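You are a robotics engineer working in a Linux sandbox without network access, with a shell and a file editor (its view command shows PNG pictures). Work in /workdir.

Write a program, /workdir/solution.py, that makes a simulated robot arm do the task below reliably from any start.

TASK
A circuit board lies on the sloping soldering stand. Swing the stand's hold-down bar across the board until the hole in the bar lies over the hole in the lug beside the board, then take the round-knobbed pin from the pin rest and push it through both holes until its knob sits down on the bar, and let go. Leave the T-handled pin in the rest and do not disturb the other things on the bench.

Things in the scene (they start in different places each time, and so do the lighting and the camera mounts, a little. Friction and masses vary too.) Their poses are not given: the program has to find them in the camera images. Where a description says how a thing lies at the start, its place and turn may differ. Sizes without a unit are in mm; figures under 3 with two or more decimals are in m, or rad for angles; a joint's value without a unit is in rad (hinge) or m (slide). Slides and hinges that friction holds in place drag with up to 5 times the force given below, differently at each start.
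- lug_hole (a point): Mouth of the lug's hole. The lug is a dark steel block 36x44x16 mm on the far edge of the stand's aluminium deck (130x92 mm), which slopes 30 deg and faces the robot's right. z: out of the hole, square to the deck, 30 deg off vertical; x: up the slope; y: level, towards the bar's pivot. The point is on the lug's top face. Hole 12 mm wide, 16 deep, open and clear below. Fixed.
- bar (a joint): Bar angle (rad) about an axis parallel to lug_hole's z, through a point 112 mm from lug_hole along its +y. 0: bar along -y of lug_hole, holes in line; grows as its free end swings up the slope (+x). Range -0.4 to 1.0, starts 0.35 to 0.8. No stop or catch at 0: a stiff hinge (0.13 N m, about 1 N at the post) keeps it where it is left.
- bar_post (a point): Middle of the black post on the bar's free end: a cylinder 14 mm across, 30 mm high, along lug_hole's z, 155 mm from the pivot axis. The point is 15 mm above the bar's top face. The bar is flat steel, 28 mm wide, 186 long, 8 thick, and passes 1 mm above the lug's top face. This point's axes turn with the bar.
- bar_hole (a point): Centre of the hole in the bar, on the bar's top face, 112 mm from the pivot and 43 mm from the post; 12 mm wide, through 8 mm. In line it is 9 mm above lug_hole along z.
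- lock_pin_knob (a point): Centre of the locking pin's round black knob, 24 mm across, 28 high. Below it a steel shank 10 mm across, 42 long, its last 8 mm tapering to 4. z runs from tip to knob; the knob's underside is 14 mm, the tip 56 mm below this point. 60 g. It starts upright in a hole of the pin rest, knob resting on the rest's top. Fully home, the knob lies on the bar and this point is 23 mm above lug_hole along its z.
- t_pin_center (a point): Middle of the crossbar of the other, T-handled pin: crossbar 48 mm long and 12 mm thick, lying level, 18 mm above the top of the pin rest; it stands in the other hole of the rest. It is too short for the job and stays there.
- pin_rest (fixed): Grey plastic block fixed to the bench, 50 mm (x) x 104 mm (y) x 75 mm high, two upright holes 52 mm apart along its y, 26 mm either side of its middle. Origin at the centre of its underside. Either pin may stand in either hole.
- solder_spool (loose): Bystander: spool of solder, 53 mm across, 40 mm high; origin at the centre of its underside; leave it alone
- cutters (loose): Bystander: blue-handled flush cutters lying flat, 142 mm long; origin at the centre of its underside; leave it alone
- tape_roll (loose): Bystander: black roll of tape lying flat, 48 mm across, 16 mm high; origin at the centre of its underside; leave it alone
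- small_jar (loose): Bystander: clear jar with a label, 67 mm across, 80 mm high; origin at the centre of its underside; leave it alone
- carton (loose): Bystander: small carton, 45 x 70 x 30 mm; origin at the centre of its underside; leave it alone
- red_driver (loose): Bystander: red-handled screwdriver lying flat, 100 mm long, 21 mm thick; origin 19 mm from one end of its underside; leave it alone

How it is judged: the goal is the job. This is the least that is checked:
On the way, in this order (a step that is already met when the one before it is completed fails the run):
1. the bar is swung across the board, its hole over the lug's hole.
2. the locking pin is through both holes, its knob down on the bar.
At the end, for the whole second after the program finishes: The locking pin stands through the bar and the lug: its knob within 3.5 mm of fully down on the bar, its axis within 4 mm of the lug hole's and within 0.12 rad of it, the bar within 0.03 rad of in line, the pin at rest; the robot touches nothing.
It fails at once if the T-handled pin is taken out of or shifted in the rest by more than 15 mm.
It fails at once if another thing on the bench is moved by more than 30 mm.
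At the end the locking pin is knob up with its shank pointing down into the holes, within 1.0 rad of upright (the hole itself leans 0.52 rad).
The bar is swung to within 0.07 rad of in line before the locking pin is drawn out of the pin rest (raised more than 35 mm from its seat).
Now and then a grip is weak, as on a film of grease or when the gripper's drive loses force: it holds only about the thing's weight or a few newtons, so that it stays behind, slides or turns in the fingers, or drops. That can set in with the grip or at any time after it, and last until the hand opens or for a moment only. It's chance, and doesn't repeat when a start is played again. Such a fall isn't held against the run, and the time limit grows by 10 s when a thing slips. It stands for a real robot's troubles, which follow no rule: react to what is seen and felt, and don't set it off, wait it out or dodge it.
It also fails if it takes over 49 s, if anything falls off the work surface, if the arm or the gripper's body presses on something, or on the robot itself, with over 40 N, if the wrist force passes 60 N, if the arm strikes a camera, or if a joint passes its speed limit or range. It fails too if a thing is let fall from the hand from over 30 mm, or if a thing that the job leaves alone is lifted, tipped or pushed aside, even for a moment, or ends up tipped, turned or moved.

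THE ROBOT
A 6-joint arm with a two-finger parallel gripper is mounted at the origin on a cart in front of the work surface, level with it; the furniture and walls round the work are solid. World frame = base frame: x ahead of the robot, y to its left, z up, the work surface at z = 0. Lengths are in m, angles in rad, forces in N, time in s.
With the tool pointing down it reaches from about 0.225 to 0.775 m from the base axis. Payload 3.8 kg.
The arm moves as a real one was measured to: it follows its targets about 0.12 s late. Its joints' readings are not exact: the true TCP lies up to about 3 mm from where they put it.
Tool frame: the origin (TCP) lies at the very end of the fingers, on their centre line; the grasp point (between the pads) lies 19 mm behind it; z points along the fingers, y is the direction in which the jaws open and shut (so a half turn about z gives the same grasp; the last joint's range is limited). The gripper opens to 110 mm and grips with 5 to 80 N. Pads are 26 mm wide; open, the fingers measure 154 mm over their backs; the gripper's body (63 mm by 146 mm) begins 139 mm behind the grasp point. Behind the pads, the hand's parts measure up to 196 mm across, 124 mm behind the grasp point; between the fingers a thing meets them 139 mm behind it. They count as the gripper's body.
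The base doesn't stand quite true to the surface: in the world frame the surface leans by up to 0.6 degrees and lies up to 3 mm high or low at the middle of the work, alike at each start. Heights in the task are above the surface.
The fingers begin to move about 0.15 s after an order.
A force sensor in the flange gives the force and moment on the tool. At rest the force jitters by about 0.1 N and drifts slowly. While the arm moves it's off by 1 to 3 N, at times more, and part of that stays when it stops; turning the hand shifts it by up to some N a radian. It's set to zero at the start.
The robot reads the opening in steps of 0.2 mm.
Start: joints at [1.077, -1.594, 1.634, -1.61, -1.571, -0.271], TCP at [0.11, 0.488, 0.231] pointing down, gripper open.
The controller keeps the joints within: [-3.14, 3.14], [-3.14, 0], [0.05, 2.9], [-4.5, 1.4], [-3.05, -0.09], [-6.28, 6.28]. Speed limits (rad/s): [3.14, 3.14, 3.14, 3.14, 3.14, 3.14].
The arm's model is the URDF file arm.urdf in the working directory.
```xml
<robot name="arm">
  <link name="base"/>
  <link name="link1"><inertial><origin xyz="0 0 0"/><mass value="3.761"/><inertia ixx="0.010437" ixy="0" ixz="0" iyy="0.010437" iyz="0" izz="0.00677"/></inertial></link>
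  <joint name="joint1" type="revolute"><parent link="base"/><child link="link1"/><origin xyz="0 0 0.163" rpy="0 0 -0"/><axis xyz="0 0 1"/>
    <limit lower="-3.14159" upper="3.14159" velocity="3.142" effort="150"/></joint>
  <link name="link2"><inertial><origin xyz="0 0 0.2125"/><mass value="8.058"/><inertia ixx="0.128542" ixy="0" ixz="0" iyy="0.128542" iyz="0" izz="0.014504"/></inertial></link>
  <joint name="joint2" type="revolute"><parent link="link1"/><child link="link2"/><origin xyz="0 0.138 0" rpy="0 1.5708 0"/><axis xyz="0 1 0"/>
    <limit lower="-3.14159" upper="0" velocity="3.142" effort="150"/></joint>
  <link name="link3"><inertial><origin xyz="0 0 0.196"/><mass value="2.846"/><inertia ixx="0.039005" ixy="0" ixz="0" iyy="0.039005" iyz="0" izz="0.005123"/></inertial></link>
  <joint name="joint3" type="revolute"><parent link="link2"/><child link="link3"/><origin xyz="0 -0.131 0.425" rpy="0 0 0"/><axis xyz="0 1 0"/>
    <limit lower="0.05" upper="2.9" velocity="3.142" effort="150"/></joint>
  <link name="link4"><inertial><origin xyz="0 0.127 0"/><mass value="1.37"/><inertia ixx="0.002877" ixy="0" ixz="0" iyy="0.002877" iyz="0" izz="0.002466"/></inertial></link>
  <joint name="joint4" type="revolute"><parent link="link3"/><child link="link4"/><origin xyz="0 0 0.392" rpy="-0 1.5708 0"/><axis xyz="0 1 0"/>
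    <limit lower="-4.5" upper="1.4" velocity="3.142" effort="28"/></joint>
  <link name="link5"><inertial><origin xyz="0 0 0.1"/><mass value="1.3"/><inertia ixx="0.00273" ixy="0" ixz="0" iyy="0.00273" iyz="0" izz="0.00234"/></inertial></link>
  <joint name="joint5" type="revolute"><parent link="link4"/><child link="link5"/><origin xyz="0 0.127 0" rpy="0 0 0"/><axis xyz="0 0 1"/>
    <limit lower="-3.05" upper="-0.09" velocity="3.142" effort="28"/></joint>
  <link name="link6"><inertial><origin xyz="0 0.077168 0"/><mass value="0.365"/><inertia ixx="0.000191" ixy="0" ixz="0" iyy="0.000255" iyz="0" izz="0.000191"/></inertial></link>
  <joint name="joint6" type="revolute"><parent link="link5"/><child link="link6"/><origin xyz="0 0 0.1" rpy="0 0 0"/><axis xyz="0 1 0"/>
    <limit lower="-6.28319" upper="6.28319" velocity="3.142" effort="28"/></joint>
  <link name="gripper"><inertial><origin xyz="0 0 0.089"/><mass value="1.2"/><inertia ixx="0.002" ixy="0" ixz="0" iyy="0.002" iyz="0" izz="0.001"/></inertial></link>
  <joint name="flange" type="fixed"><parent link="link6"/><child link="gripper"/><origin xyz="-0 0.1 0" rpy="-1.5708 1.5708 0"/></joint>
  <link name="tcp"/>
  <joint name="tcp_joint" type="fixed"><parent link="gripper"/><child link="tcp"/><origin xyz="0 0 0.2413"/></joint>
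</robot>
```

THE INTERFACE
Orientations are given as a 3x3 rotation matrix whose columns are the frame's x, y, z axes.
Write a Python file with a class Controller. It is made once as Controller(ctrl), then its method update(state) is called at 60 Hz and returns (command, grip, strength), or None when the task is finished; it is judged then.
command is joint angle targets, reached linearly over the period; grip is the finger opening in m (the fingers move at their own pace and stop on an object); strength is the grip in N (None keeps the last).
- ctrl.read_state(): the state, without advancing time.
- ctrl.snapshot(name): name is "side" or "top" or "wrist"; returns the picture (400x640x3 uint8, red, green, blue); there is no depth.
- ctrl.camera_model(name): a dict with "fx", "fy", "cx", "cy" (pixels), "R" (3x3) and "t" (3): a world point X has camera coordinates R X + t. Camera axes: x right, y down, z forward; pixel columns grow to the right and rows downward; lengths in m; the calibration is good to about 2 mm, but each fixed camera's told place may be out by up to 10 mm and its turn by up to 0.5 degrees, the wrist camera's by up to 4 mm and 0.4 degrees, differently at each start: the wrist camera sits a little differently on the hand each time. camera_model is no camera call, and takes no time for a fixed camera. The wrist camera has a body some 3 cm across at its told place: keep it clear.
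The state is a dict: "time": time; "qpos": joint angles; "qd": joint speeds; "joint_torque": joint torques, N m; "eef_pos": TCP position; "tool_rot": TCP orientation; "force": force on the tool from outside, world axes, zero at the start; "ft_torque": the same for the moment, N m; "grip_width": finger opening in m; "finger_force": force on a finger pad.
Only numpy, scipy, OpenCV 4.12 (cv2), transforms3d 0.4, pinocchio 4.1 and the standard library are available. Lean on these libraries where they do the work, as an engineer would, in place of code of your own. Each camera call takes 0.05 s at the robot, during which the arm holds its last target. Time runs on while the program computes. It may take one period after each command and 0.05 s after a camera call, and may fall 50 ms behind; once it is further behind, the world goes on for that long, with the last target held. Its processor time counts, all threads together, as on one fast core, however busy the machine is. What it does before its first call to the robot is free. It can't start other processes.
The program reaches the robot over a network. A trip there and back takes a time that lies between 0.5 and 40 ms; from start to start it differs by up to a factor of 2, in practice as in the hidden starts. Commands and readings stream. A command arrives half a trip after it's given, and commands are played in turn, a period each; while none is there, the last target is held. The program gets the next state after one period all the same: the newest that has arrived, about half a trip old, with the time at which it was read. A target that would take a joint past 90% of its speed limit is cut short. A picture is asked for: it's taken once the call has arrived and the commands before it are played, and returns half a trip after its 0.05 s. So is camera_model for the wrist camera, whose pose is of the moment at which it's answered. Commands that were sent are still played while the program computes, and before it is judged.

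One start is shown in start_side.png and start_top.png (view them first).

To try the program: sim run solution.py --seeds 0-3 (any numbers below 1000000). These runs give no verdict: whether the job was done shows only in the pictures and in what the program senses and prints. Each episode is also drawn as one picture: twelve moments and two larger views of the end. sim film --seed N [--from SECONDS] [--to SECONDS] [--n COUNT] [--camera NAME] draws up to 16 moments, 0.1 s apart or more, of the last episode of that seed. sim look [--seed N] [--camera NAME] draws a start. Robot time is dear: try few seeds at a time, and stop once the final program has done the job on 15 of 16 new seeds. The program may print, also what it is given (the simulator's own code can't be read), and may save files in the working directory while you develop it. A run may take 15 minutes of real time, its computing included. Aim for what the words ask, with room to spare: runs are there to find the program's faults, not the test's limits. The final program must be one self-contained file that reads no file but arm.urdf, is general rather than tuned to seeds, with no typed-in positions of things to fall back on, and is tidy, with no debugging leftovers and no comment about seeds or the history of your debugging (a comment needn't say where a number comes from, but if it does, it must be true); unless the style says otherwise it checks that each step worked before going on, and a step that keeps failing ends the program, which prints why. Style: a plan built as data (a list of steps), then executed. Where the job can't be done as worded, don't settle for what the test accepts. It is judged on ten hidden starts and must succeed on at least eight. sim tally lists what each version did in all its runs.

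View /workdir/start_side.png

View /workdir/start_top.png

```bash
cd /workdir; ls -la; sim --help; nproc; python3 -c "import cv2, pinocchio, scipy; print(cv2.__version__, scipy.__version__)"
```

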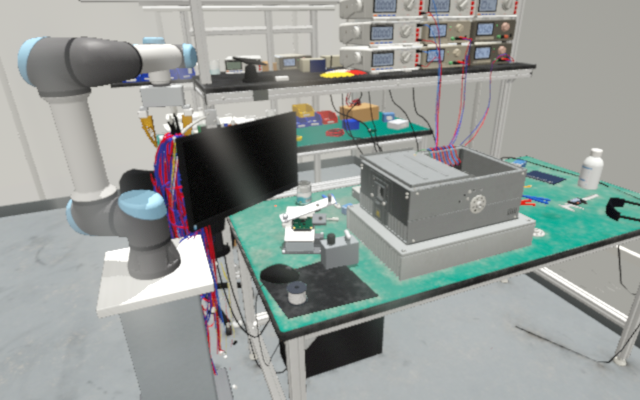

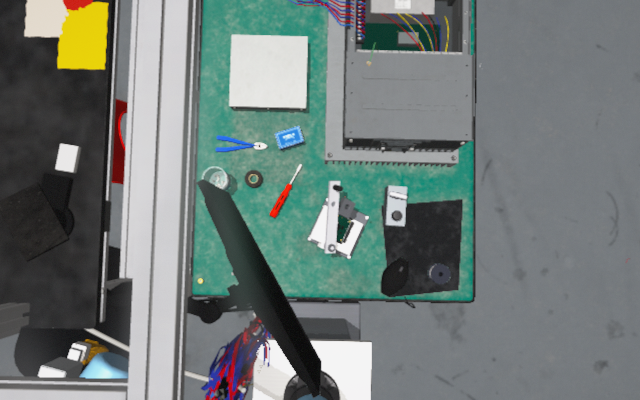

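```text
total 660
drwxr-xr-x  3 agent agent   4096 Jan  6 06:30 .
drwxr-xr-x 23 root  root    4096 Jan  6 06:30 ..
-rw-r--r--  1 agent agent   2853 Jan  1  1970 arm.urdf
drwxr-xr-x  2 agent agent   4096 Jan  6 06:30 pics
-rw-r--r--  1 agent agent 319337 Jan  1  1970 start_side.png
-rw-r--r--  1 agent agent 338163 Jan  1  1970 start_top.png
usage: sim [-h] {run,look,film,tally} ...

positional arguments:
  {run,look,film,tally}

options:
  -h, --help            show this help message and exit
4
4.12.0 1.16.1
```

```bash
cd /workdir; for c in run look film tally; do sim $c --help; done; ls pics; sim tally
```

```bash
cd /workdir; python3 -c "
import cv2
a=cv2.imread('start_top.png');b=cv2.imread('start_side.png')
cv2.imwrite('/tmp/a.png',cv2.resize(a[150:310,260:480],None,fx=5,fy=5,interpolation=cv2.INTER_CUBIC))
cv2.imwrite('/tmp/b.png',cv2.resize(b[160:320,220:440],None,fx=5,fy=5,interpolation=cv2.INTER_CUBIC))
"
```

View /tmp/a.png

View /tmp/b.png

```text
usage: sim run [-h] [--seeds SEEDS] [--film] program

positional arguments:
  program

options:
  -h, --help     show this help message and exit
  --seeds SEEDS
  --film
usage: sim look [-h] [--seed SEED] [--camera CAMERA]

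options:
  -h, --help       show this help message and exit
  --seed SEED
  --camera CAMERA
usage: sim film [-h] [--seed SEED] [--from START] [--to STOP] [--n N]
                [--camera CAMERA]

options:
  -h, --help       show this help message and exit
  --seed SEED
  --from START
  --to STOP
  --n N
  --camera CAMERA
usage: sim tally [-h] [program]

positional arguments:
  program

options:
  -h, --help  show this help message and exit
no runs yet
```

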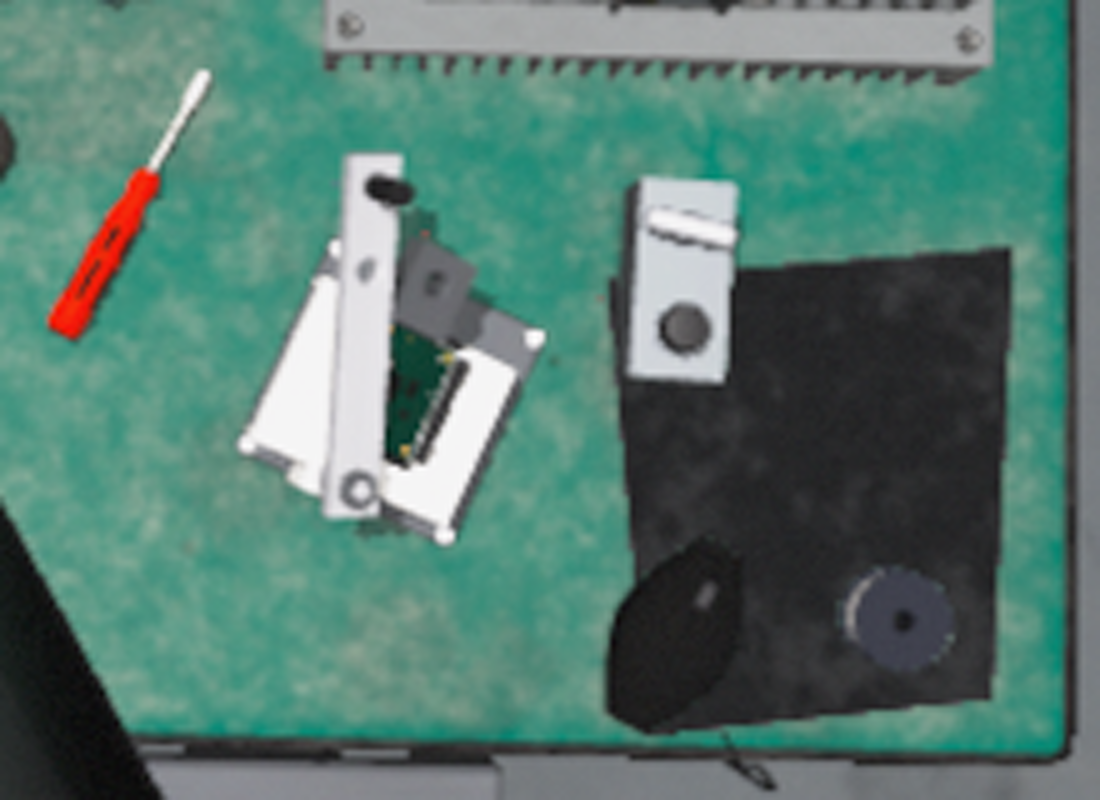

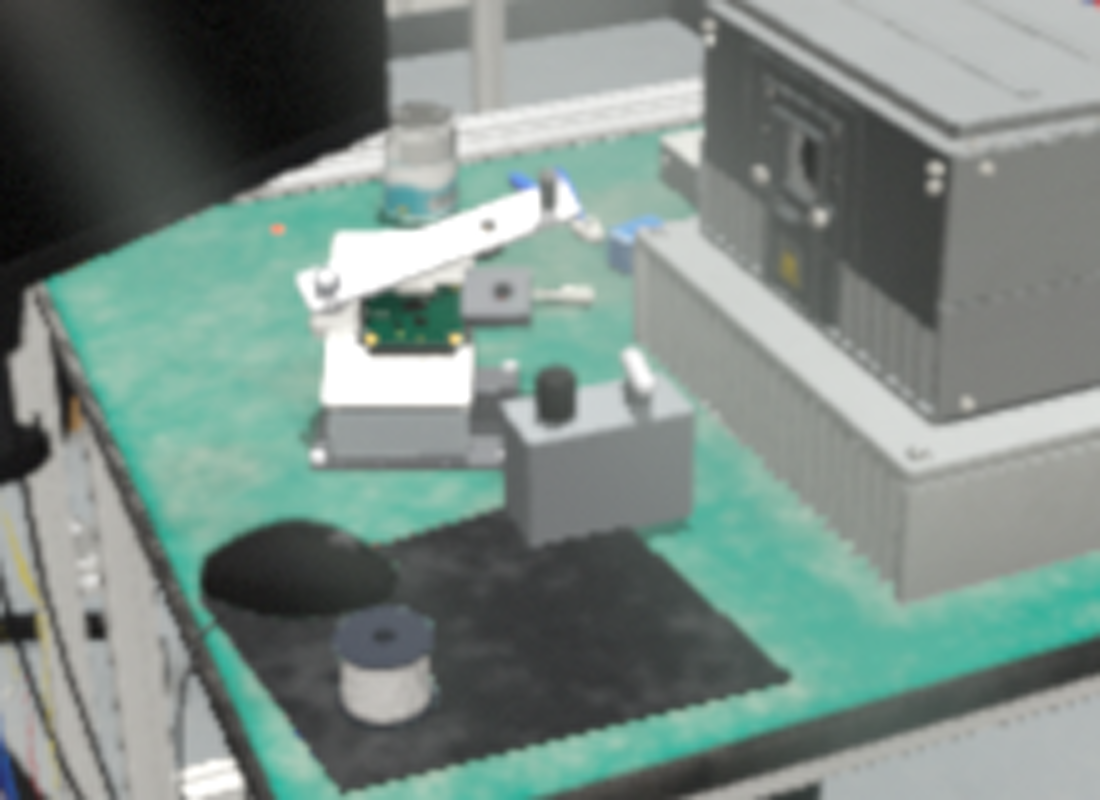

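```bash
cd /workdir; for s in 0 1 2; do sim look --seed $s; done; sim look --seed 0 --camera wrist; ls -la pics
```

```text
picture: /workdir/pics/look_1.png
picture: /workdir/pics/look_2.png
picture: /workdir/pics/look_3.png
picture: /workdir/pics/look_4.png
total 1308
drwxr-xr-x 2 agent agent   4096 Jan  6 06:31 .
drwxr-xr-x 3 agent agent   4096 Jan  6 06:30 ..
-rw-r--r-- 1 agent agent 315097 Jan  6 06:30 look_1.png
-rw-r--r-- 1 agent agent 322042 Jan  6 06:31 look_2.png
-rw-r--r-- 1 agent agent 321895 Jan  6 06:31 look_3.png
-rw-r--r-- 1 agent agent 364830 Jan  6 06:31 look_4.png
```

```bash
cd /workdir; for s in 0 1 2 3 4 5 6 7 8 9 10 11; do sim look --seed $s --camera top; done; python3 -c "
import cv2,numpy as np
ims=[cv2.imread(f'pics/look_{i}.png') for i in range(5,17)]
print(ims[0].shape)
ims=[cv2.resize(a[120:320,240:480],None,fx=2,fy=2,interpolation=cv2.INTER_CUBIC) for a in ims]
cv2.imwrite('/tmp/a.png',np.vstack([np.hstack(ims[i*4:i*4+4]) for i in range(3)]))
ims=[cv2.imread(f'pics/look_{i}.png') for i in range(1,5)]
cv2.imwrite('/tmp/b.png',np.vstack([np.hstack(ims[i*2:i*2+2]) for i in range(2)]))
"
```

View /tmp/a.png

View /tmp/b.png

```text
picture: /workdir/pics/look_5.png
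picture: /workdir/pics/look_6.png
picture: /workdir/pics/look_7.png
picture: /workdir/pics/look_8.png
picture: /workdir/pics/look_9.png
picture: /workdir/pics/look_10.png
picture: /workdir/pics/look_11.png
picture: /workdir/pics/look_12.png
picture: /workdir/pics/look_13.png
picture: /workdir/pics/look_14.png
picture: /workdir/pics/look_15.png
picture: /workdir/pics/look_16.png
(400, 640, 3)
```

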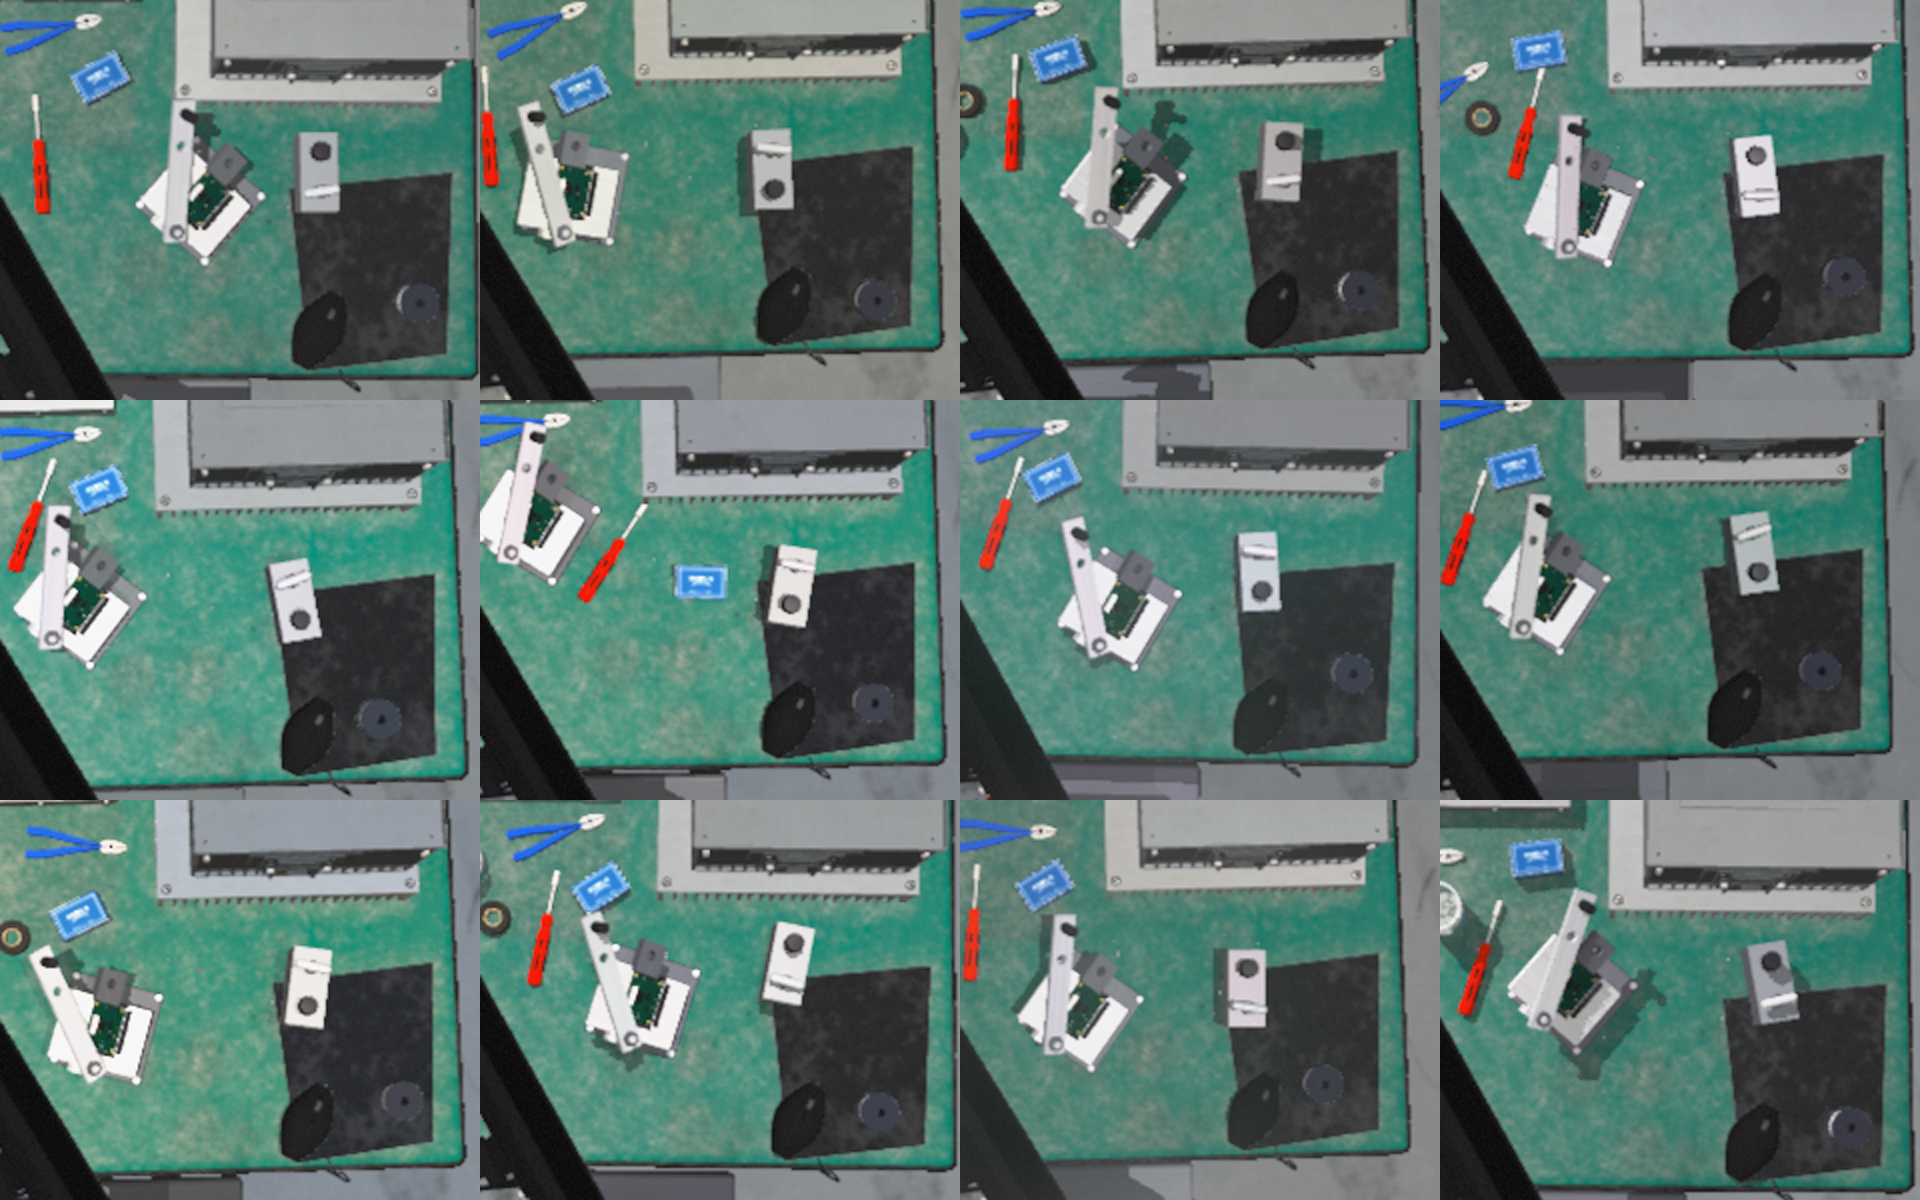

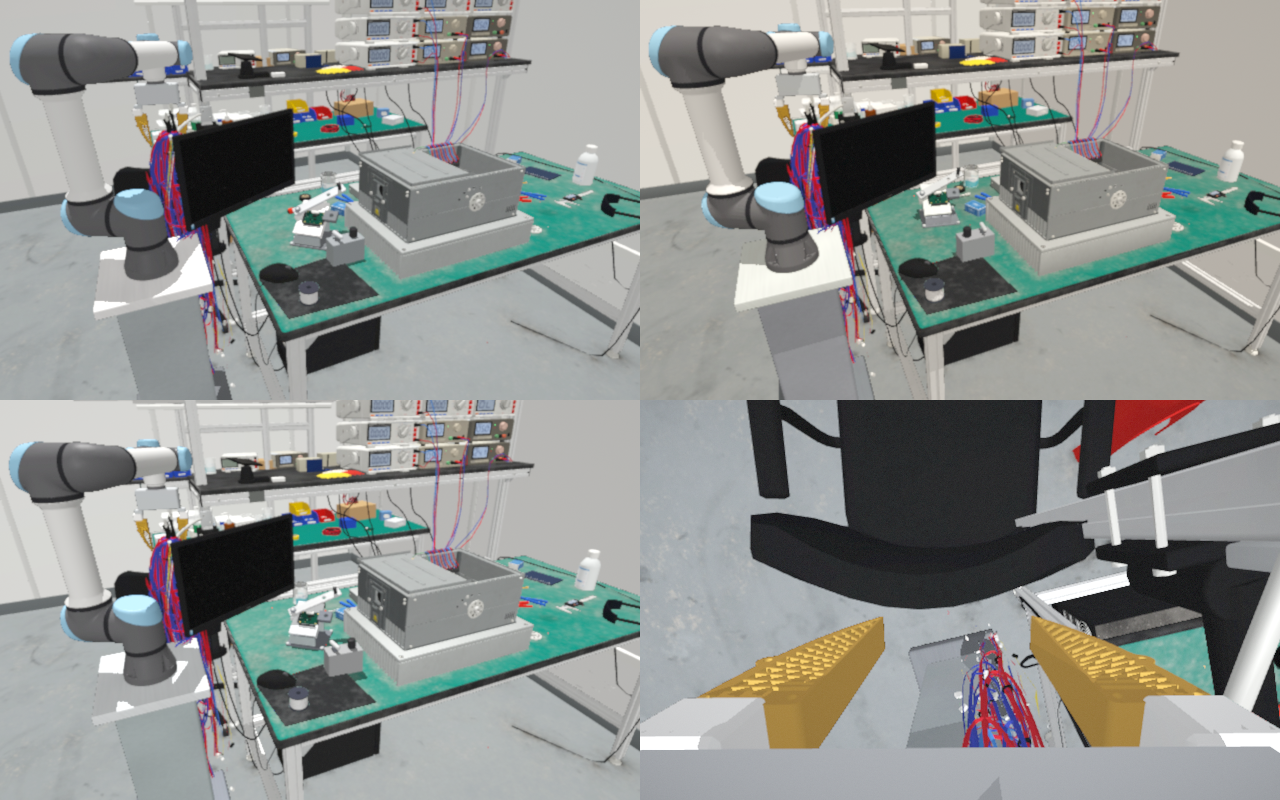

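```bash
mkdir -p /workdir/dev/data; cd /workdir; cat > dev/probe0.py <<'E'
import numpy as np, pickle, time, os
class Controller:
    def __init__(s, ctrl):
        s.c=ctrl; s.n=0
    def update(s, st):
        d={'state':st}
        for n in ('side','top','wrist'):
            d[n]=(s.c.snapshot(n), s.c.camera_model(n))
            print(n, d[n][1], s.c.read_state()['time'])
        print(st, os.getcwd())
        pickle.dump(d, open('dev/data/p0_%d.pkl'%int(time.time()*1000),'wb'))
        return None
E
sim run dev/probe0.py --seeds 0-2; ls dev/data pics
```

```text
seed 0: ran (1.47 s)
  peaks (forces smoothed over 0.04 s; joint_speed as a share of its limit): {'wrist_N': 0.04, 'joint_speed': 0.0}
  printed:
    side {'fx': 402.8139311052468, 'fy': 402.8139311052468, 'cx': 320.0838307991986, 'cy': 200.86695287727215, 'R': array([[ 0.91959218, -0.39239985, -0.01930204],
           [-0.17826186, -0.37296795, -0.91055896],
           [ 0.35010416,  0.84078372, -0.41292834]]), 't': array([-0.49984466,  0.19324365,  1.20754713])} 0.0583
    top {'fx': 517.0432314795912, 'fy': 517.0432314795912, 'cx': 324.05417143177687, 'cy': 201.82737732789172, 'R': array([[-1.60371042e-04, -9.99999917e-01, -3.74429768e-04],
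           [-9.97613433e-01,  1.85841343e-04, -6.90463851e-02],
           [ 6.90464490e-02,  3.62463126e-04, -9.97613380e-01]]), 't': array([-0.01111441,  0.55766605,  1.40268277])} 0.1083
    wrist {'fx': 303.7158745868834, 'fy': 303.7158745868834, 'cx': 320.89351224388093, 'cy': 201.07925966156284, 'R': array([[ 9.75364720e-01, -2.20596835e-01, -8.36107722e-04],
           [-2.15729680e-01, -9.54622885e-01,  2.05318906e-01],
           [-4.60908684e-02, -2.00080444e-01, -9.78694767e-01]]), 't': array([-0.00313569,  0.4630365 ,  0.56029859])} 0.175
    {'time': 0.0, 'qpos': array([ 1.076664, -1.59432 ,  1.63386 , -1.610292, -1.5708  , -0.27138 ]), 'qd': array([ 0.00125518, -0.00033002, -0.00156073, -0.00147542, -0.00103793,
           -0.00062809]), 'joint_torque': array([ 2.06841357e-01, -2.35787014e+01, -2.45406561e+01, -2.81568490e+00,
           -3.38182282e-03,  8.17724328e-03]), 'eef_pos': array([0.11047637, 0.48761464, 0.23108234]), 'tool_rot': array([[-2.20914781e-01, -9.75293114e-01, -1.77889597e-05],
           [-9.75293114e-01,  2.20914782e-01, -4.07665315e-05],
           [ 4.36891617e-05,  8.34352048e-06, -9.99999999e-01]]), 'force': array([0., 0., 0.]), 'ft_torque': array([-6.89360063e-05, -9.69951632e-04,  5.86733829e-04]), 'finger_force': 0.0, 'grip_width': 0.11044000000000001} /workdir
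seed 1: ran (1.47 s)
  peaks (forces smoothed over 0.04 s; joint_speed as a share of its limit): {'wrist_N': 0.04, 'joint_speed': 0.0}
  printed:
    side {'fx': 402.8139311052468, 'fy': 402.8139311052468, 'cx': 320.0838307991986, 'cy': 200.86695287727215, 'R': array([[ 0.92434794, -0.38151247, -0.00539628],
           [-0.17426972, -0.40956352, -0.89548187],
           [ 0.33942738,  0.82867724, -0.44506527]]), 't': array([-0.51137943,  0.16747014,  1.21676424])} 0.05
    top {'fx': 517.0432314795912, 'fy': 517.0432314795912, 'cx': 324.05417143177687, 'cy': 201.82737732789172, 'R': array([[-0.0191763 , -0.99981505,  0.00146262],
           [-0.99880999,  0.01909137, -0.04487903],
           [ 0.04484281, -0.0023215 , -0.99899136]]), 't': array([-0.01426994,  0.51840287,  1.40826248])} 0.1083
    wrist {'fx': 303.7158745868834, 'fy': 303.7158745868834, 'cx': 320.89351224388093, 'cy': 201.07925966156284, 'R': array([[ 9.75364721e-01, -2.20596829e-01, -8.36104386e-04],
           [-2.15729667e-01, -9.54622855e-01,  2.05319058e-01],
           [-4.60908974e-02, -2.00080593e-01, -9.78694736e-01]]), 't': array([-0.00313914,  0.46303539,  0.56030116])} 0.1667
    {'time': 0.0, 'qpos': array([ 1.076712, -1.594284,  1.633812, -1.610328, -1.570788, -0.271284]), 'qd': array([-0.00014964,  0.00066029, -0.0012611 , -0.00071447,  0.00287128,
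            0.00114448]), 'joint_torque': array([ 2.11218720e-01, -2.36051713e+01, -2.45306654e+01, -2.81268716e+00,
            1.89242421e-02,  1.89005842e-02]), 'eef_pos': array([0.11046447, 0.48764993, 0.2310922 ]), 'tool_rot': array([[-2.20961596e-01, -9.75282509e-01, -5.58900961e-06],
           [-9.75282509e-01,  2.20961596e-01,  7.18268199e-06],
           [-5.77018764e-06,  7.03796019e-06, -1.00000000e+00]]), 'force': array([0., 0., 0.]), 'ft_torque': array([0.01124229, 0.00749443, 0.00423622]), 'finger_force': 0.0, 'grip_width': 0.11044000000000001} /workdir
seed 2: ran (1.47 s)
  peaks (forces smoothed over 0.04 s; joint_speed as a share of its limit): {'wrist_N': 0.04, 'joint_speed': 0.0}
  printed:
    side {'fx': 402.8139311052468, 'fy': 402.8139311052468, 'cx': 320.0838307991986, 'cy': 200.86695287727215, 'R': array([[ 0.92536269, -0.37895429, -0.00987609],
           [-0.16261216, -0.37327675, -0.91335741],
           [ 0.3424342 ,  0.84679284, -0.40703896]]), 't': array([-0.51224974,  0.21616278,  1.20922607])} 0.0583
    top {'fx': 517.0432314795912, 'fy': 517.0432314795912, 'cx': 324.05417143177687, 'cy': 201.82737732789172, 'R': array([[-0.03000015, -0.99952149, -0.00753509],
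           [-0.99719457,  0.03044581, -0.06838166],
           [ 0.06857835,  0.00546249, -0.99763078]]), 't': array([-0.00602581,  0.54367356,  1.42963991])} 0.1083
    wrist {'fx': 303.7158745868834, 'fy': 303.7158745868834, 'cx': 320.89351224388093, 'cy': 201.07925966156284, 'R': array([[ 9.75364721e-01, -2.20596829e-01, -8.36104386e-04],
           [-2.15729667e-01, -9.54622855e-01,  2.05319058e-01],
           [-4.60908974e-02, -2.00080593e-01, -9.78694736e-01]]), 't': array([-0.0031401 ,  0.46303372,  0.56030239])} 0.1667
    {'time': 0.0, 'qpos': array([ 1.07676 , -1.594284,  1.633824, -1.610292, -1.570836, -0.271248]), 'qd': array([-0.00040298, -0.00060808,  0.00176553,  0.00010305,  0.00188692,
           -0.00212186]), 'joint_torque': array([ 2.06913873e-01, -2.36229647e+01, -2.45414449e+01, -2.81608731e+00,
           -1.55019565e-03, -1.44376007e-02]), 'eef_pos': array([0.11044763, 0.48763288, 0.2310827 ]), 'tool_rot': array([[-2.20949892e-01, -9.75285161e-01,  1.39102927e-05],
           [-9.75285160e-01,  2.20949891e-01, -5.78388425e-05],
           [ 5.33358871e-05, -2.63459881e-05, -9.99999998e-01]]), 'force': array([0., 0., 0.]), 'ft_torque': array([-0.00017258,  0.00163326,  0.00123163]), 'finger_force': 0.0, 'grip_width': 0.11044000000000001} /workdir
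3 run
dev/data:
p0_1799217126310.pkl
p0_1799217126401.pkl
p0_1799217126651.pkl

pics:
look_1.png
look_10.png
look_11.png
look_12.png
look_13.png
look_14.png
look_15.png
look_16.png
look_2.png
look_3.png
look_4.png
look_5.png
look_6.png
look_7.png
look_8.png
look_9.png
```

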